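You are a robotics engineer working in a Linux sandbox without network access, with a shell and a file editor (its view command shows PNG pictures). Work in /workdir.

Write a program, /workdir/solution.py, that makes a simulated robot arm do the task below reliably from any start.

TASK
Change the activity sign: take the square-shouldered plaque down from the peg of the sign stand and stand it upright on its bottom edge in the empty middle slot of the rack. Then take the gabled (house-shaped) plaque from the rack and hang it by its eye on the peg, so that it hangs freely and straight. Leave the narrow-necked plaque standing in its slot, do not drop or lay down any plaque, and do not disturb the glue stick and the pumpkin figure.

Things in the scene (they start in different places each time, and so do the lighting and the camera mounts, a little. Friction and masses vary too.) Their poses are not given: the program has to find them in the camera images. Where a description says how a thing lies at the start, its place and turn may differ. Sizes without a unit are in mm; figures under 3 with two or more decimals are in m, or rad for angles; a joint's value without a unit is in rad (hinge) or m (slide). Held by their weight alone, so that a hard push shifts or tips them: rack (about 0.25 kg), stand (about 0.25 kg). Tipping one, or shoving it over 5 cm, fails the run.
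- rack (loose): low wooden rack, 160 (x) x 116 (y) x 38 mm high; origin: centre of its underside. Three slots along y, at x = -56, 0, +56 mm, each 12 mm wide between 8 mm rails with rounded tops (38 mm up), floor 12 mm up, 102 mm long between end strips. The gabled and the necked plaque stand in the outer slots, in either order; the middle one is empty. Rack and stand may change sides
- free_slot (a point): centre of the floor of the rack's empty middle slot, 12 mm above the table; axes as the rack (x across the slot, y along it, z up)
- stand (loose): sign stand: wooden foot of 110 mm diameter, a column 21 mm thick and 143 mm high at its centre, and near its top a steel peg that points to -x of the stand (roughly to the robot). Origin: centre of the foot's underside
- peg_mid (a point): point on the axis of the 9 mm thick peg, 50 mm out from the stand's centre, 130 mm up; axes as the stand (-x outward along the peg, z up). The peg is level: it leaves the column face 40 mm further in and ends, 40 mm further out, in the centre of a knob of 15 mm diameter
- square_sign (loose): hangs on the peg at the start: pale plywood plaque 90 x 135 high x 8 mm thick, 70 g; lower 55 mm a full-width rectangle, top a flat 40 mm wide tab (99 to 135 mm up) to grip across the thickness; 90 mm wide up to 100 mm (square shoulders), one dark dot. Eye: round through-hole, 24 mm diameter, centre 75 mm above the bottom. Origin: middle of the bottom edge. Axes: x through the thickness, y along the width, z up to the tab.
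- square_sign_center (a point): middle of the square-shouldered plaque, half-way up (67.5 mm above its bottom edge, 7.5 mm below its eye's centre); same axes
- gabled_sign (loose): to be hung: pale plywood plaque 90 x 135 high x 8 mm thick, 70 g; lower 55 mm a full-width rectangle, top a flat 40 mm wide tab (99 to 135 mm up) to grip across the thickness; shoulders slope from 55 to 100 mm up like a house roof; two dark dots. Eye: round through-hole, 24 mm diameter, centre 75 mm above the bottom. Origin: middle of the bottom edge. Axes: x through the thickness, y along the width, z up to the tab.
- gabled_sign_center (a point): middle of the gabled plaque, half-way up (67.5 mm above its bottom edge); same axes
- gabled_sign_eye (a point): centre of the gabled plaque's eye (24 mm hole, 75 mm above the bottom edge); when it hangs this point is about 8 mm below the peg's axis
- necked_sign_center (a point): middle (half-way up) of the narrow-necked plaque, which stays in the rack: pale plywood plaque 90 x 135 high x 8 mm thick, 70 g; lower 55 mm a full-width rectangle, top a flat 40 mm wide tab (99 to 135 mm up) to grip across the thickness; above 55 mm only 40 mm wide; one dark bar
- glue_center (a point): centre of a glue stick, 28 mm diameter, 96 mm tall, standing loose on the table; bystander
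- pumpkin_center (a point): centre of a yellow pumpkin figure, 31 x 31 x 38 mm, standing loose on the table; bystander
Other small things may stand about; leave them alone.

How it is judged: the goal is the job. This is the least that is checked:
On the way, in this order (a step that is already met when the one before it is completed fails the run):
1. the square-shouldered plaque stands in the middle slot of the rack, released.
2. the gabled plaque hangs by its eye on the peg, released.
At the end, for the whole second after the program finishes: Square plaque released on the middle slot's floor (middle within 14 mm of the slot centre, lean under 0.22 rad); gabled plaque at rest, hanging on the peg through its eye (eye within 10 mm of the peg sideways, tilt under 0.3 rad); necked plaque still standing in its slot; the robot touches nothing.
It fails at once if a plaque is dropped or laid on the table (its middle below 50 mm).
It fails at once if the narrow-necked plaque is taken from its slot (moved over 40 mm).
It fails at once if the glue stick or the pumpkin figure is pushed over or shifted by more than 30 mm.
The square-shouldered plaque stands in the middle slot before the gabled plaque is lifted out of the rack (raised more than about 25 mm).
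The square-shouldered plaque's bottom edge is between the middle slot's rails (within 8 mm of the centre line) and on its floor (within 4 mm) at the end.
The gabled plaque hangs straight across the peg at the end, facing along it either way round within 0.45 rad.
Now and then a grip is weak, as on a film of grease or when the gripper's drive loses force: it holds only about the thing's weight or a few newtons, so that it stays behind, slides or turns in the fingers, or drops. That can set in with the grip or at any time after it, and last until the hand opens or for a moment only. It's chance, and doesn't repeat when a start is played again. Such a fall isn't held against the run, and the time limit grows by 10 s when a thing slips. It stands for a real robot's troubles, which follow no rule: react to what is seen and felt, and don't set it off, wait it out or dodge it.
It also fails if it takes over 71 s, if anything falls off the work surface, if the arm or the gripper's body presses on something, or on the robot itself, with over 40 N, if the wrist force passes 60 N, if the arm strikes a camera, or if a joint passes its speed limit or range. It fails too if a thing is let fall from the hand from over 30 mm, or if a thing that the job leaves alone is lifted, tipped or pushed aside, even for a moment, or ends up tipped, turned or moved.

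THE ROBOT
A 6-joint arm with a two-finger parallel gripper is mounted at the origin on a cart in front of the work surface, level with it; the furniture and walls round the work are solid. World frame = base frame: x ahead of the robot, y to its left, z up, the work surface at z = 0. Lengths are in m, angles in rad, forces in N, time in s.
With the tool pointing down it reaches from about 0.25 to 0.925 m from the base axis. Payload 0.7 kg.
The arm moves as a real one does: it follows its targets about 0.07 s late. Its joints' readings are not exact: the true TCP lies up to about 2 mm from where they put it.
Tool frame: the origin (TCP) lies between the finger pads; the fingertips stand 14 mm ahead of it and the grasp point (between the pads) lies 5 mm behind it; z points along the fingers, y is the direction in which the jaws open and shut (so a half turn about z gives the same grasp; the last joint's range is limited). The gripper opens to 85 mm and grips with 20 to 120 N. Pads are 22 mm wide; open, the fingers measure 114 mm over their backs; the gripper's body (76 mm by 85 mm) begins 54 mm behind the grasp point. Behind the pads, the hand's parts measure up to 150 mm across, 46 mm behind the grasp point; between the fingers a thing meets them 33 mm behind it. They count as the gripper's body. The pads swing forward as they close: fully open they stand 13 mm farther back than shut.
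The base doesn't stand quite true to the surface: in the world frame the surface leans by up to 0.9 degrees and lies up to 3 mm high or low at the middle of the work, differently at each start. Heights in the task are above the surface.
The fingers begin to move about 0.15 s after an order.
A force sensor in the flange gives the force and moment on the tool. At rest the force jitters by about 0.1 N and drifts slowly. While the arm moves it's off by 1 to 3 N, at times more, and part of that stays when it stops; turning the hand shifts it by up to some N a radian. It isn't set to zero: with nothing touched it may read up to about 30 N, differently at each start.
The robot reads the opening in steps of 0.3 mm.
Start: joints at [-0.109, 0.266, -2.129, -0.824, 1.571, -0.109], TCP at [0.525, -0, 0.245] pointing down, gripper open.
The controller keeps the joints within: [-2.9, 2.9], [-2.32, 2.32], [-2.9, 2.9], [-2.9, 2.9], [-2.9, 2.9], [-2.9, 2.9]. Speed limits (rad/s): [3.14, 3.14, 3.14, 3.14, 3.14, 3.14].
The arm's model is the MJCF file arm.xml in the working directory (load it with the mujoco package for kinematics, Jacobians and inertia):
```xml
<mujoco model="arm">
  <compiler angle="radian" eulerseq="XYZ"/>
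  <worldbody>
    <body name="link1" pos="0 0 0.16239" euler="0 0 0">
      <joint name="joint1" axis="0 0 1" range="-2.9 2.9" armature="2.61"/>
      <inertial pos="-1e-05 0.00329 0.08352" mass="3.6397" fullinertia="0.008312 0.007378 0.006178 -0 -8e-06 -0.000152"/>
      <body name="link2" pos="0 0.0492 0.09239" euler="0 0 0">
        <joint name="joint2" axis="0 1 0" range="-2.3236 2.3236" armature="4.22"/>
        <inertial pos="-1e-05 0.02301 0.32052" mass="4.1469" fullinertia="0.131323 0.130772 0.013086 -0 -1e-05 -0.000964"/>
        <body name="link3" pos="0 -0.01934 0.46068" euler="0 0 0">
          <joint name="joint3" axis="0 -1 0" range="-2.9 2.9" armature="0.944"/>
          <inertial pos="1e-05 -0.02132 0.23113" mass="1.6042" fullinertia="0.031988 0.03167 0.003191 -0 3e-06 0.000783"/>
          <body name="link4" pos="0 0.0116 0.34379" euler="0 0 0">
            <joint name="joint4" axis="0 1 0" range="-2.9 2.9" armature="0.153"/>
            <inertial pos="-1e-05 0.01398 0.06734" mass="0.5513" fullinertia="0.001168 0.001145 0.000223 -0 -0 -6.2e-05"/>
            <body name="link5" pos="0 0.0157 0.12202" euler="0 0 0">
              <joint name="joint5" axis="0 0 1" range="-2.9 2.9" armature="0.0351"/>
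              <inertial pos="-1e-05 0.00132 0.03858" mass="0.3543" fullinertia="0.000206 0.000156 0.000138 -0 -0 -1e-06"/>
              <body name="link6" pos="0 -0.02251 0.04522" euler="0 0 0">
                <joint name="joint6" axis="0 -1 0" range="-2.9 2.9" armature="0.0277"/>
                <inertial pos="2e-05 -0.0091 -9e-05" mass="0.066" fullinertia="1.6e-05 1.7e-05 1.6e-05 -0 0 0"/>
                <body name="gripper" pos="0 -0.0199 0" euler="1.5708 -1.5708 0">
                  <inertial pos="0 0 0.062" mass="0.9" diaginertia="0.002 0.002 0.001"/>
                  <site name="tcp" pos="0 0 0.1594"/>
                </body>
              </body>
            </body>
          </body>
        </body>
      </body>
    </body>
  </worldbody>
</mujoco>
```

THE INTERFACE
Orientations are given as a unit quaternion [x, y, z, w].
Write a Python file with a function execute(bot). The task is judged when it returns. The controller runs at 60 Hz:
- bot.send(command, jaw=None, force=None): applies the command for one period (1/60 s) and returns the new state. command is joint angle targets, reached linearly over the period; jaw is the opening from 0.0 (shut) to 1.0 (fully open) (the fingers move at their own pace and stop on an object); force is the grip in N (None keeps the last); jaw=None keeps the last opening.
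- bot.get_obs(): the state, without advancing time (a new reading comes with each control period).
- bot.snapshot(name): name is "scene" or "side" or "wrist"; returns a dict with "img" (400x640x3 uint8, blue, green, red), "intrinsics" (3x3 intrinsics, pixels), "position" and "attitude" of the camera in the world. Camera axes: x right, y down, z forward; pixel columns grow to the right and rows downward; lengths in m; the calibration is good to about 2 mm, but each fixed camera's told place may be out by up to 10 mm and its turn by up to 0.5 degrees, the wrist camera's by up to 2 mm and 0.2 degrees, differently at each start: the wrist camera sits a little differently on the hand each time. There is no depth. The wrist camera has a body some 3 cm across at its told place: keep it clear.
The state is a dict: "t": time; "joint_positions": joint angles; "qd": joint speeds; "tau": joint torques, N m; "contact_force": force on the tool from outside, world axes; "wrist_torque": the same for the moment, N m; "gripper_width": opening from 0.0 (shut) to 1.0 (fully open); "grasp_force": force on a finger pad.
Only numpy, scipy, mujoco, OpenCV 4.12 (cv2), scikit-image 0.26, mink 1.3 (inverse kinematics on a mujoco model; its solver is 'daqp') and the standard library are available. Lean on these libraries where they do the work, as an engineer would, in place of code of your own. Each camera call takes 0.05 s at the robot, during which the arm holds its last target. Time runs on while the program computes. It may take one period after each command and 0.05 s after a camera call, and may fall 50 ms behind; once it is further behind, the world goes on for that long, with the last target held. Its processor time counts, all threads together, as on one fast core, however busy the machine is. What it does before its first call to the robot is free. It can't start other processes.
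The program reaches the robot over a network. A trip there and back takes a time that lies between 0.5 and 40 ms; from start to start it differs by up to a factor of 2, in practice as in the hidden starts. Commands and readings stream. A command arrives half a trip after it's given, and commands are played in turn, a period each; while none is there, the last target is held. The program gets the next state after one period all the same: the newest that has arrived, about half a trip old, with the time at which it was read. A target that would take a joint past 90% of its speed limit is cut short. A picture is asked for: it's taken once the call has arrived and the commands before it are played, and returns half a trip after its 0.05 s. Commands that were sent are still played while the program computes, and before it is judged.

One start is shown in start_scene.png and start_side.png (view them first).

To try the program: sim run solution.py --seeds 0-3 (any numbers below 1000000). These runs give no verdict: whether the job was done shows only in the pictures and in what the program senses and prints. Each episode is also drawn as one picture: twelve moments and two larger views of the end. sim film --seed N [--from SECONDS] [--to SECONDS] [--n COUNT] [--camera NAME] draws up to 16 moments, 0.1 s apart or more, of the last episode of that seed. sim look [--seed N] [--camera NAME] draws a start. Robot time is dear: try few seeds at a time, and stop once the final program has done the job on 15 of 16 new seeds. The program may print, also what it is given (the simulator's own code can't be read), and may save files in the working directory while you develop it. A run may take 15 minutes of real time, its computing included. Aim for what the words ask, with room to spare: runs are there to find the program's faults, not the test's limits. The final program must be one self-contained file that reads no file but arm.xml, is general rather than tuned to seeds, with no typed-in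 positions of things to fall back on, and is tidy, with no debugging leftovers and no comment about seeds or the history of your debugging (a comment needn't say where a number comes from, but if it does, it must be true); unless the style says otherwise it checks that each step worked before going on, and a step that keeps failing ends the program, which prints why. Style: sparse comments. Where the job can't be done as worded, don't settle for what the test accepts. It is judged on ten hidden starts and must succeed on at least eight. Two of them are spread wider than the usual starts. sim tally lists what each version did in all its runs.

```bash
cd /workdir; ls -la; sim --help; nproc
```

View /workdir/start_scene.png

View /workdir/start_side.png

```text
total 736
drwxr-xr-x  3 agent agent   4096 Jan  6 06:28 .
drwxr-xr-x 23 root  root    4096 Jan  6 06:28 ..
-rw-r--r--  1 agent agent   2070 Jan  1  1970 arm.xml
drwxr-xr-x  2 agent agent   4096 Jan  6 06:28 pics
-rw-r--r--  1 agent agent 363660 Jan  1  1970 start_scene.png
-rw-r--r--  1 agent agent 372279 Jan  1  1970 start_side.png
usage: sim [-h] {run,look,film,tally} ...

positional arguments:
  {run,look,film,tally}

options:
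  -h, --help            show this help message and exit
4
```

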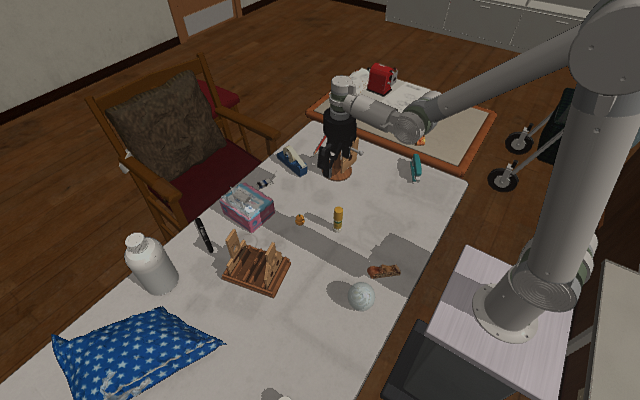

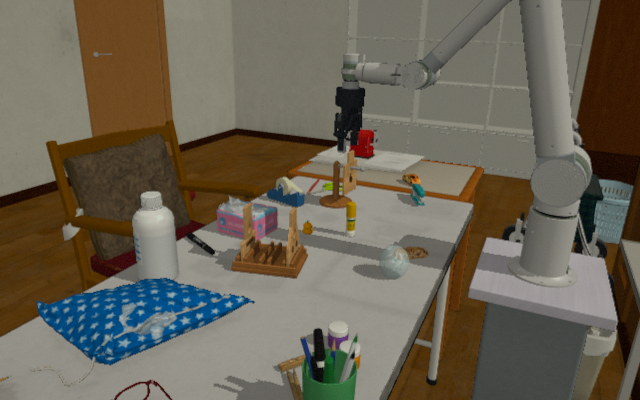

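```bash
cd /workdir; for c in run look film tally; do sim $c --help; done; ls pics; for s in 1 2 3 4 5 6; do sim look --seed $s; done; sim look --seed 1 --camera wrist; ls pics
```

```text
usage: sim run [-h] [--seeds SEEDS] [--film] program

positional arguments:
  program

options:
  -h, --help     show this help message and exit
  --seeds SEEDS
  --film
usage: sim look [-h] [--seed SEED] [--camera CAMERA]

options:
  -h, --help       show this help message and exit
  --seed SEED
  --camera CAMERA
usage: sim film [-h] [--seed SEED] [--from START] [--to STOP] [--n N]
                [--camera CAMERA]

options:
  -h, --help       show this help message and exit
  --seed SEED
  --from START
  --to STOP
  --n N
  --camera CAMERA
usage: sim tally [-h] [program]

positional arguments:
  program

options:
  -h, --help  show this help message and exit
picture: /workdir/pics/look_1.png
picture: /workdir/pics/look_2.png
picture: /workdir/pics/look_3.png
picture: /workdir/pics/look_4.png
picture: /workdir/pics/look_5.png
picture: /workdir/pics/look_6.png
picture: /workdir/pics/look_7.png
look_1.png
look_2.png
look_3.png
look_4.png
look_5.png
look_6.png
look_7.png
```

```bash
cd /workdir; python -c "
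import cv2,numpy as np
ims=[cv2.imread(f'pics/look_{i}.png') for i in range(1,8)]
print([i.shape for i in ims])
"
```

View /workdir/pics/look_1.png

View /workdir/pics/look_7.png

```text
[(400, 640, 3), (400, 640, 3), (400, 640, 3), (400, 640, 3), (400, 640, 3), (400, 640, 3), (400, 640, 3)]
```

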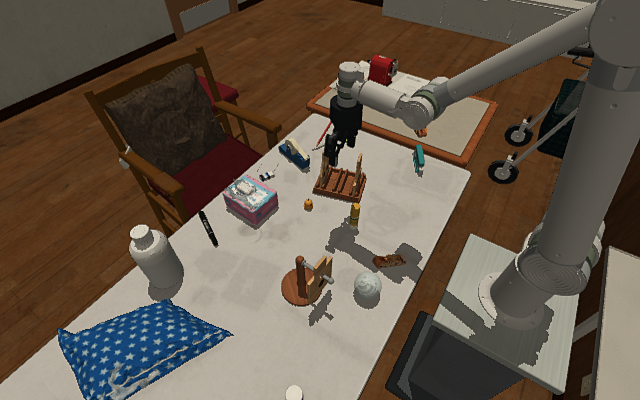

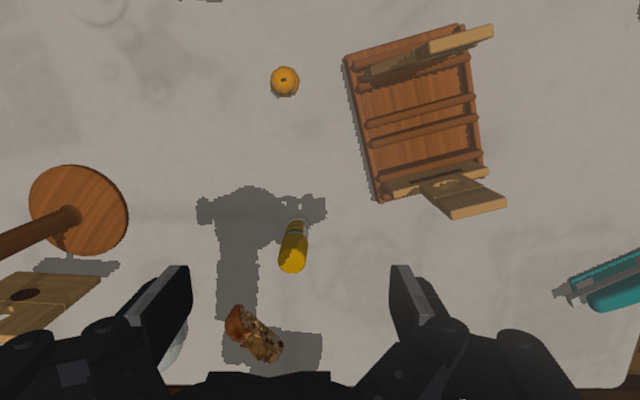

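```bash
cd /workdir; for s in 0 2 3 4 5 6 7 8; do sim look --seed $s --camera wrist; done; python -c "
import cv2,numpy as np
ims=[cv2.imread(f'pics/look_{i}.png') for i in range(1,7)]
cv2.imwrite('m1.png',np.vstack([np.hstack(ims[i:i+2]) for i in (0,2,4)]))
ims=[cv2.imread(f'pics/look_{i}.png') for i in range(8,16)]
cv2.imwrite('m2.png',np.vstack([np.hstack(ims[i:i+2]) for i in (0,2,4,6)]))
"
```

View /workdir/m1.png

View /workdir/m2.png

```text
picture: /workdir/pics/look_8.png
picture: /workdir/pics/look_9.png
picture: /workdir/pics/look_10.png
picture: /workdir/pics/look_11.png
picture: /workdir/pics/look_12.png
picture: /workdir/pics/look_13.png
picture: /workdir/pics/look_14.png
picture: /workdir/pics/look_15.png
```

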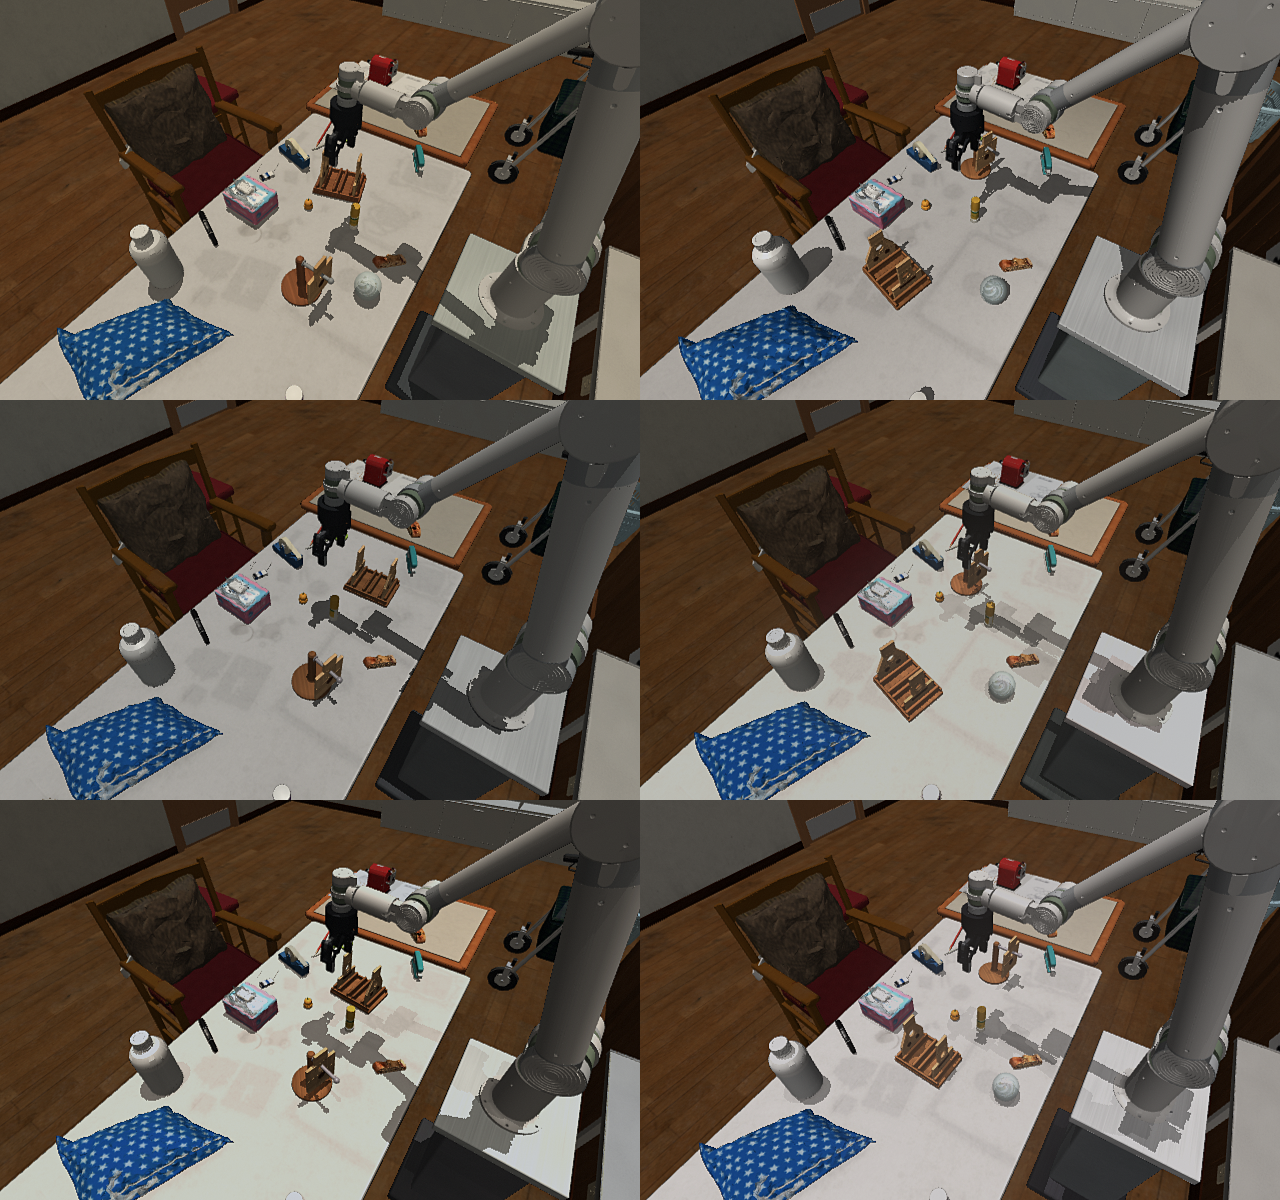

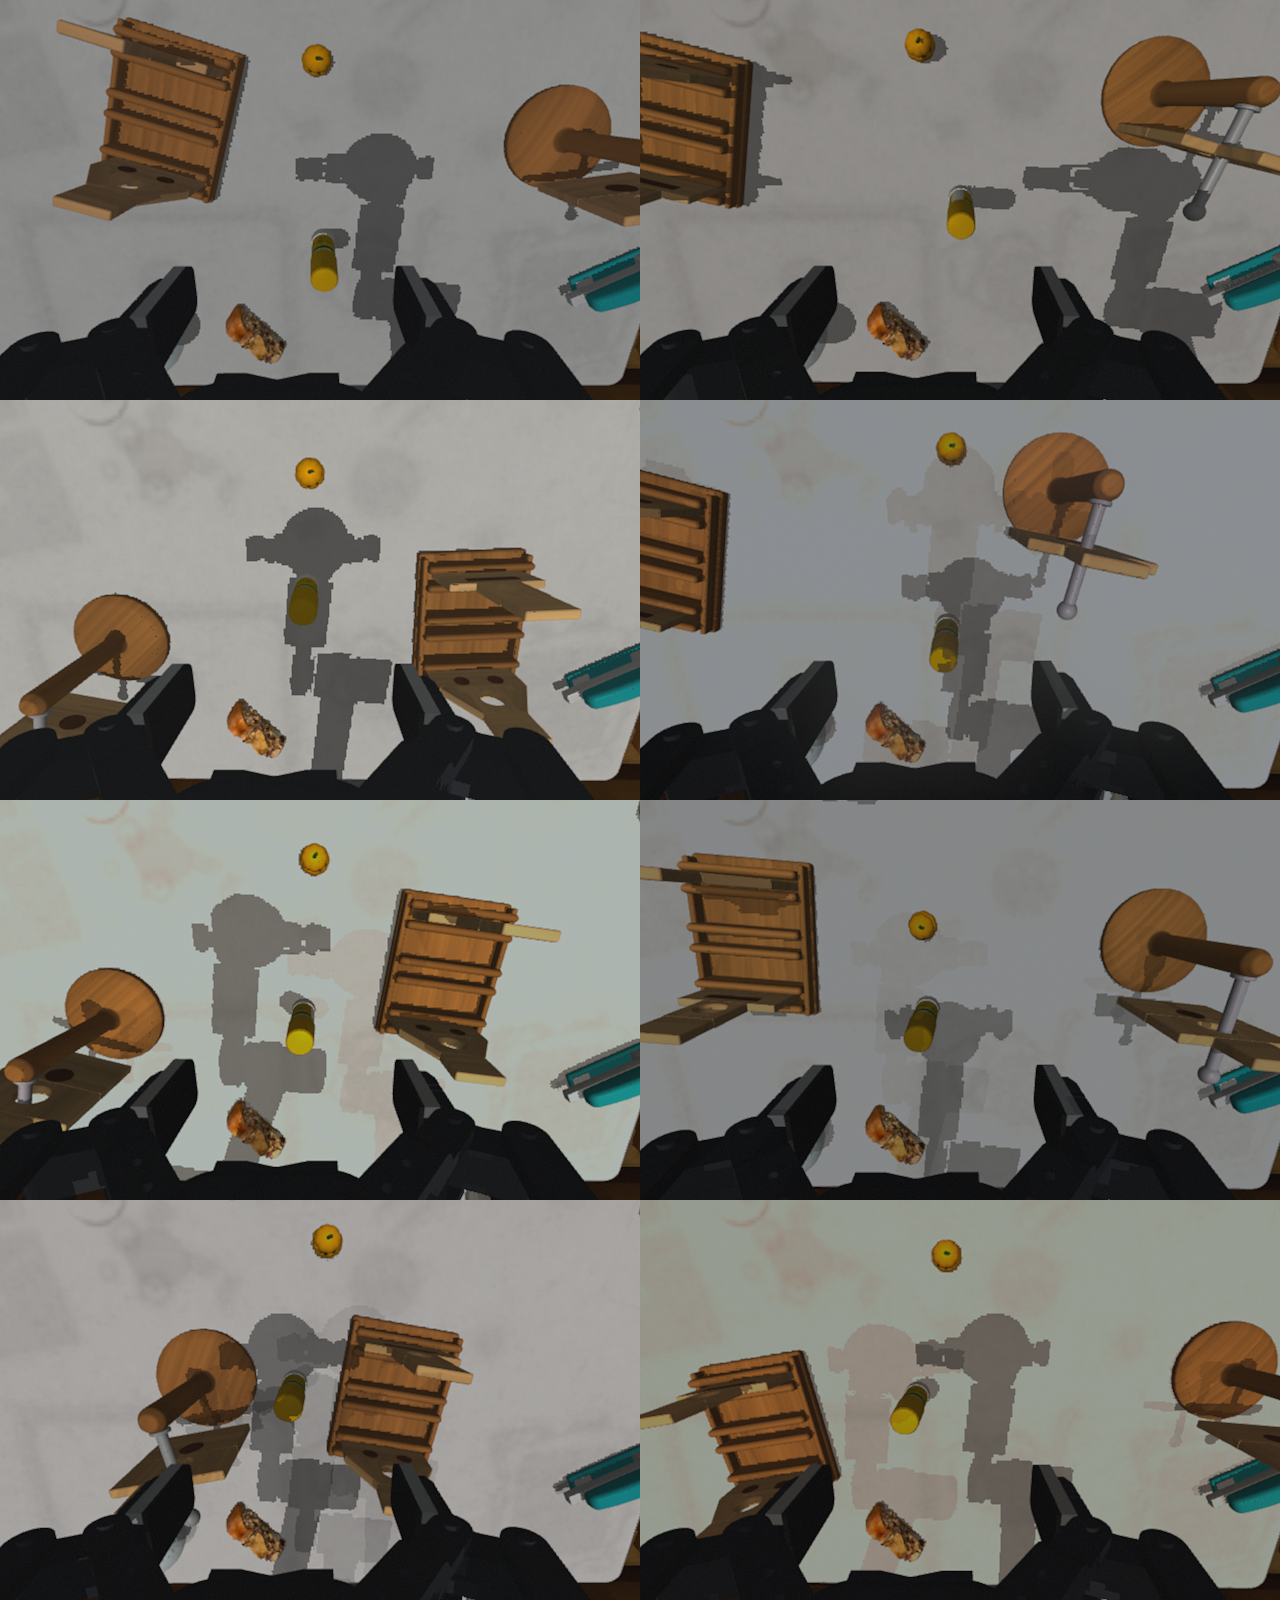

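```bash
cd /workdir; mkdir -p data; cat > collect.py <<'E'
import numpy as np, mujoco, pickle, time, os
from scipy.spatial.transform import Rotation as Rot
m=mujoco.MjModel.from_xml_path('arm.xml'); d=mujoco.MjData(m)
def fk(q):
    d.qpos[:]=q; mujoco.mj_kinematics(m,d); mujoco.mj_comPos(m,d)
    return d.site_xpos[0].copy(), d.site_xmat[0].reshape(3,3).copy()
def ik(p,R,q):
    q=q.copy(); J=np.zeros((6,6))
    for _ in range(30):
        p0,R0=fk(q); e=np.r_[p-p0,Rot.from_matrix(R@R0.T).as_rotvec()]
        if np.abs(e).max()<1e-6: break
        mujoco.mj_jacSite(m,d,J[:3],J[3:],0); q+=np.clip(np.linalg.solve(J,e),-.3,.3)
    return q
def execute(bot):
    o=bot.get_obs(); q=np.array(o['joint_positions']); p0,R0=fk(q); print(p0,R0.round(3),o)
    out=[]
    def snap(n):
        s=bot.snapshot(n); o=bot.get_obs(); s['obs']=o; s['name']=n; out.append(s)
        p,R=fk(o['joint_positions']); Rc=Rot.from_quat(s['attitude']).as_matrix()
        if n=='wrist': print(round(o['t'],2),(R.T@(s['position']-p)).round(4),Rot.from_matrix(R.T@Rc).as_euler('xyz',degrees=True).round(2),np.round(o['contact_force'],2))
        else: print(n,s['position'],s['intrinsics'])
    for n in('scene','side','wrist'): snap(n)
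    print(out[-1]['intrinsics'])
    def go(p,yaw,T,jaw=None):
        nonlocal q
        q1=ik(np.array(p),Rot.from_euler('z',yaw).as_matrix()@R0,q); n=int(T*60)
        for i in range(1,n+1):
            s=i/n; s=s**3*(10-15*s+6*s*s); bot.send(q+(q1-q)*s,jaw)
        q=q1
        for i in range(15): o=bot.send(q)
        print('err',(fk(o['joint_positions'])[0]-p).round(4))
    go([.52,0,.42],0,1); snap('wrist')
    for y in(.19,-.19):
        for x in (.40,.60):
            go([x,y,.26],0,1.2); snap('wrist')
    go([.52,-.19,.26],1.5,1.5,.35); snap('wrist')
    go([.52,.19,.26],1.5,1.5,0.1); snap('wrist')
    pickle.dump(out,open(f'data/c_{int(time.time()*1000)}.pkl','wb'))
E
sim run collect.py --seeds 0; ls data pics
```

```text
seed 0: ran (12.36 s)
  peaks (forces smoothed over 0.04 s; joint_speed as a share of its limit): {'wrist_N': 1.88, 'joint_speed': 0.6}
  printed:
    [5.24711601e-01 2.27542862e-05 2.44808119e-01] [[ 1.     0.    -0.001]
     [ 0.    -1.     0.   ]
     [-0.001 -0.    -1.   ]] {'t': 0.0, 'joint_positions': array([-0.10911235,  0.26619633, -2.12903309, -0.82312772,  1.57080137,
           -0.10914432]), 'qd': array([ 0.00131402, -0.00076967, -0.00266568, -0.00110543, -0.00179221,
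           -0.0004122 ]), 'tau': array([-1.41932005e-01, -1.66590956e+01,  1.13515665e+01, -2.51779234e+00,
           -3.99101090e-03,  1.80149157e-03]), 'contact_force': array([ 2.40294865,  4.24962335, -7.09459003]), 'wrist_torque': array([ 0.07778531, -0.06445428, -0.01167098]), 'grasp_force': 0.0, 'gripper_width': 0.9985948477751755}
    scene [0.18914008 0.573094   0.83173528] [[338.66595232   0.         316.6159685 ]
     [  0.         338.66595232 199.30294351]
     [  0.           0.           1.        ]]
    side [0.06529302 1.19092294 0.55511626] [[481.17918374   0.         328.73977204]
     [  0.         481.17918374 199.15007155]
     [  0.           0.           1.        ]]
    0.15 [ 0.0752  0.0121 -0.1274] [-1.718e+01  5.000e-02  8.997e+01] [ 2.36  4.39 -7.2 ]
    [[337.77544319   0.         319.98917066]
     [  0.         337.77544319 202.98533637]
     [  0.           0.           1.        ]]
    err [ 0.      0.0005 -0.0009]
    1.45 [ 0.0752  0.0121 -0.1274] [-1.718e+01  4.000e-02  8.997e+01] [ 2.53  4.3  -7.27]
    err [ 0.0008 -0.0007  0.0009]
    2.96 [ 0.0752  0.0122 -0.1277] [-1.715e+01  5.000e-02  8.997e+01] [ 2.68  4.43 -6.87]
    err [-0.0005  0.0007 -0.001 ]
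    4.46 [ 0.0751  0.0119 -0.1274] [-1.719e+01  4.000e-02  8.994e+01] [ 2.17  4.59 -7.61]
    err [ 0.0002 -0.0009 -0.0002]
    5.96 [ 0.0753  0.0122 -0.1276] [-1.717e+01  4.000e-02  8.997e+01] [ 2.79  4.47 -7.66]
    err [-0.0004 -0.0002  0.0008]
    7.46 [ 0.0751  0.0121 -0.1275] [-1.718e+01  4.000e-02  8.996e+01] [ 1.93  4.53 -7.13]
    err [ 0.0008  0.0008 -0.0005]
    9.26 [ 0.0755  0.0123 -0.1273] [-1.717e+01  2.000e-02  8.993e+01] [-3.7   0.58 -6.98]
    err [ 0.0004 -0.0007  0.    ]
    11.06 [ 0.0752  0.0121 -0.1274] [-1.718e+01  4.000e-02  8.996e+01] [-3.6   0.   -7.12]
seed 0 drawn, picture: /workdir/pics/film_1_0.png
1 run
data:
c_1799217004422.pkl

pics:
film_1_0.png
look_1.png
look_10.png
look_11.png
look_12.png
look_13.png
look_14.png
look_15.png
look_2.png
look_3.png
look_4.png
look_5.png
look_6.png
look_7.png
look_8.png
look_9.png
```

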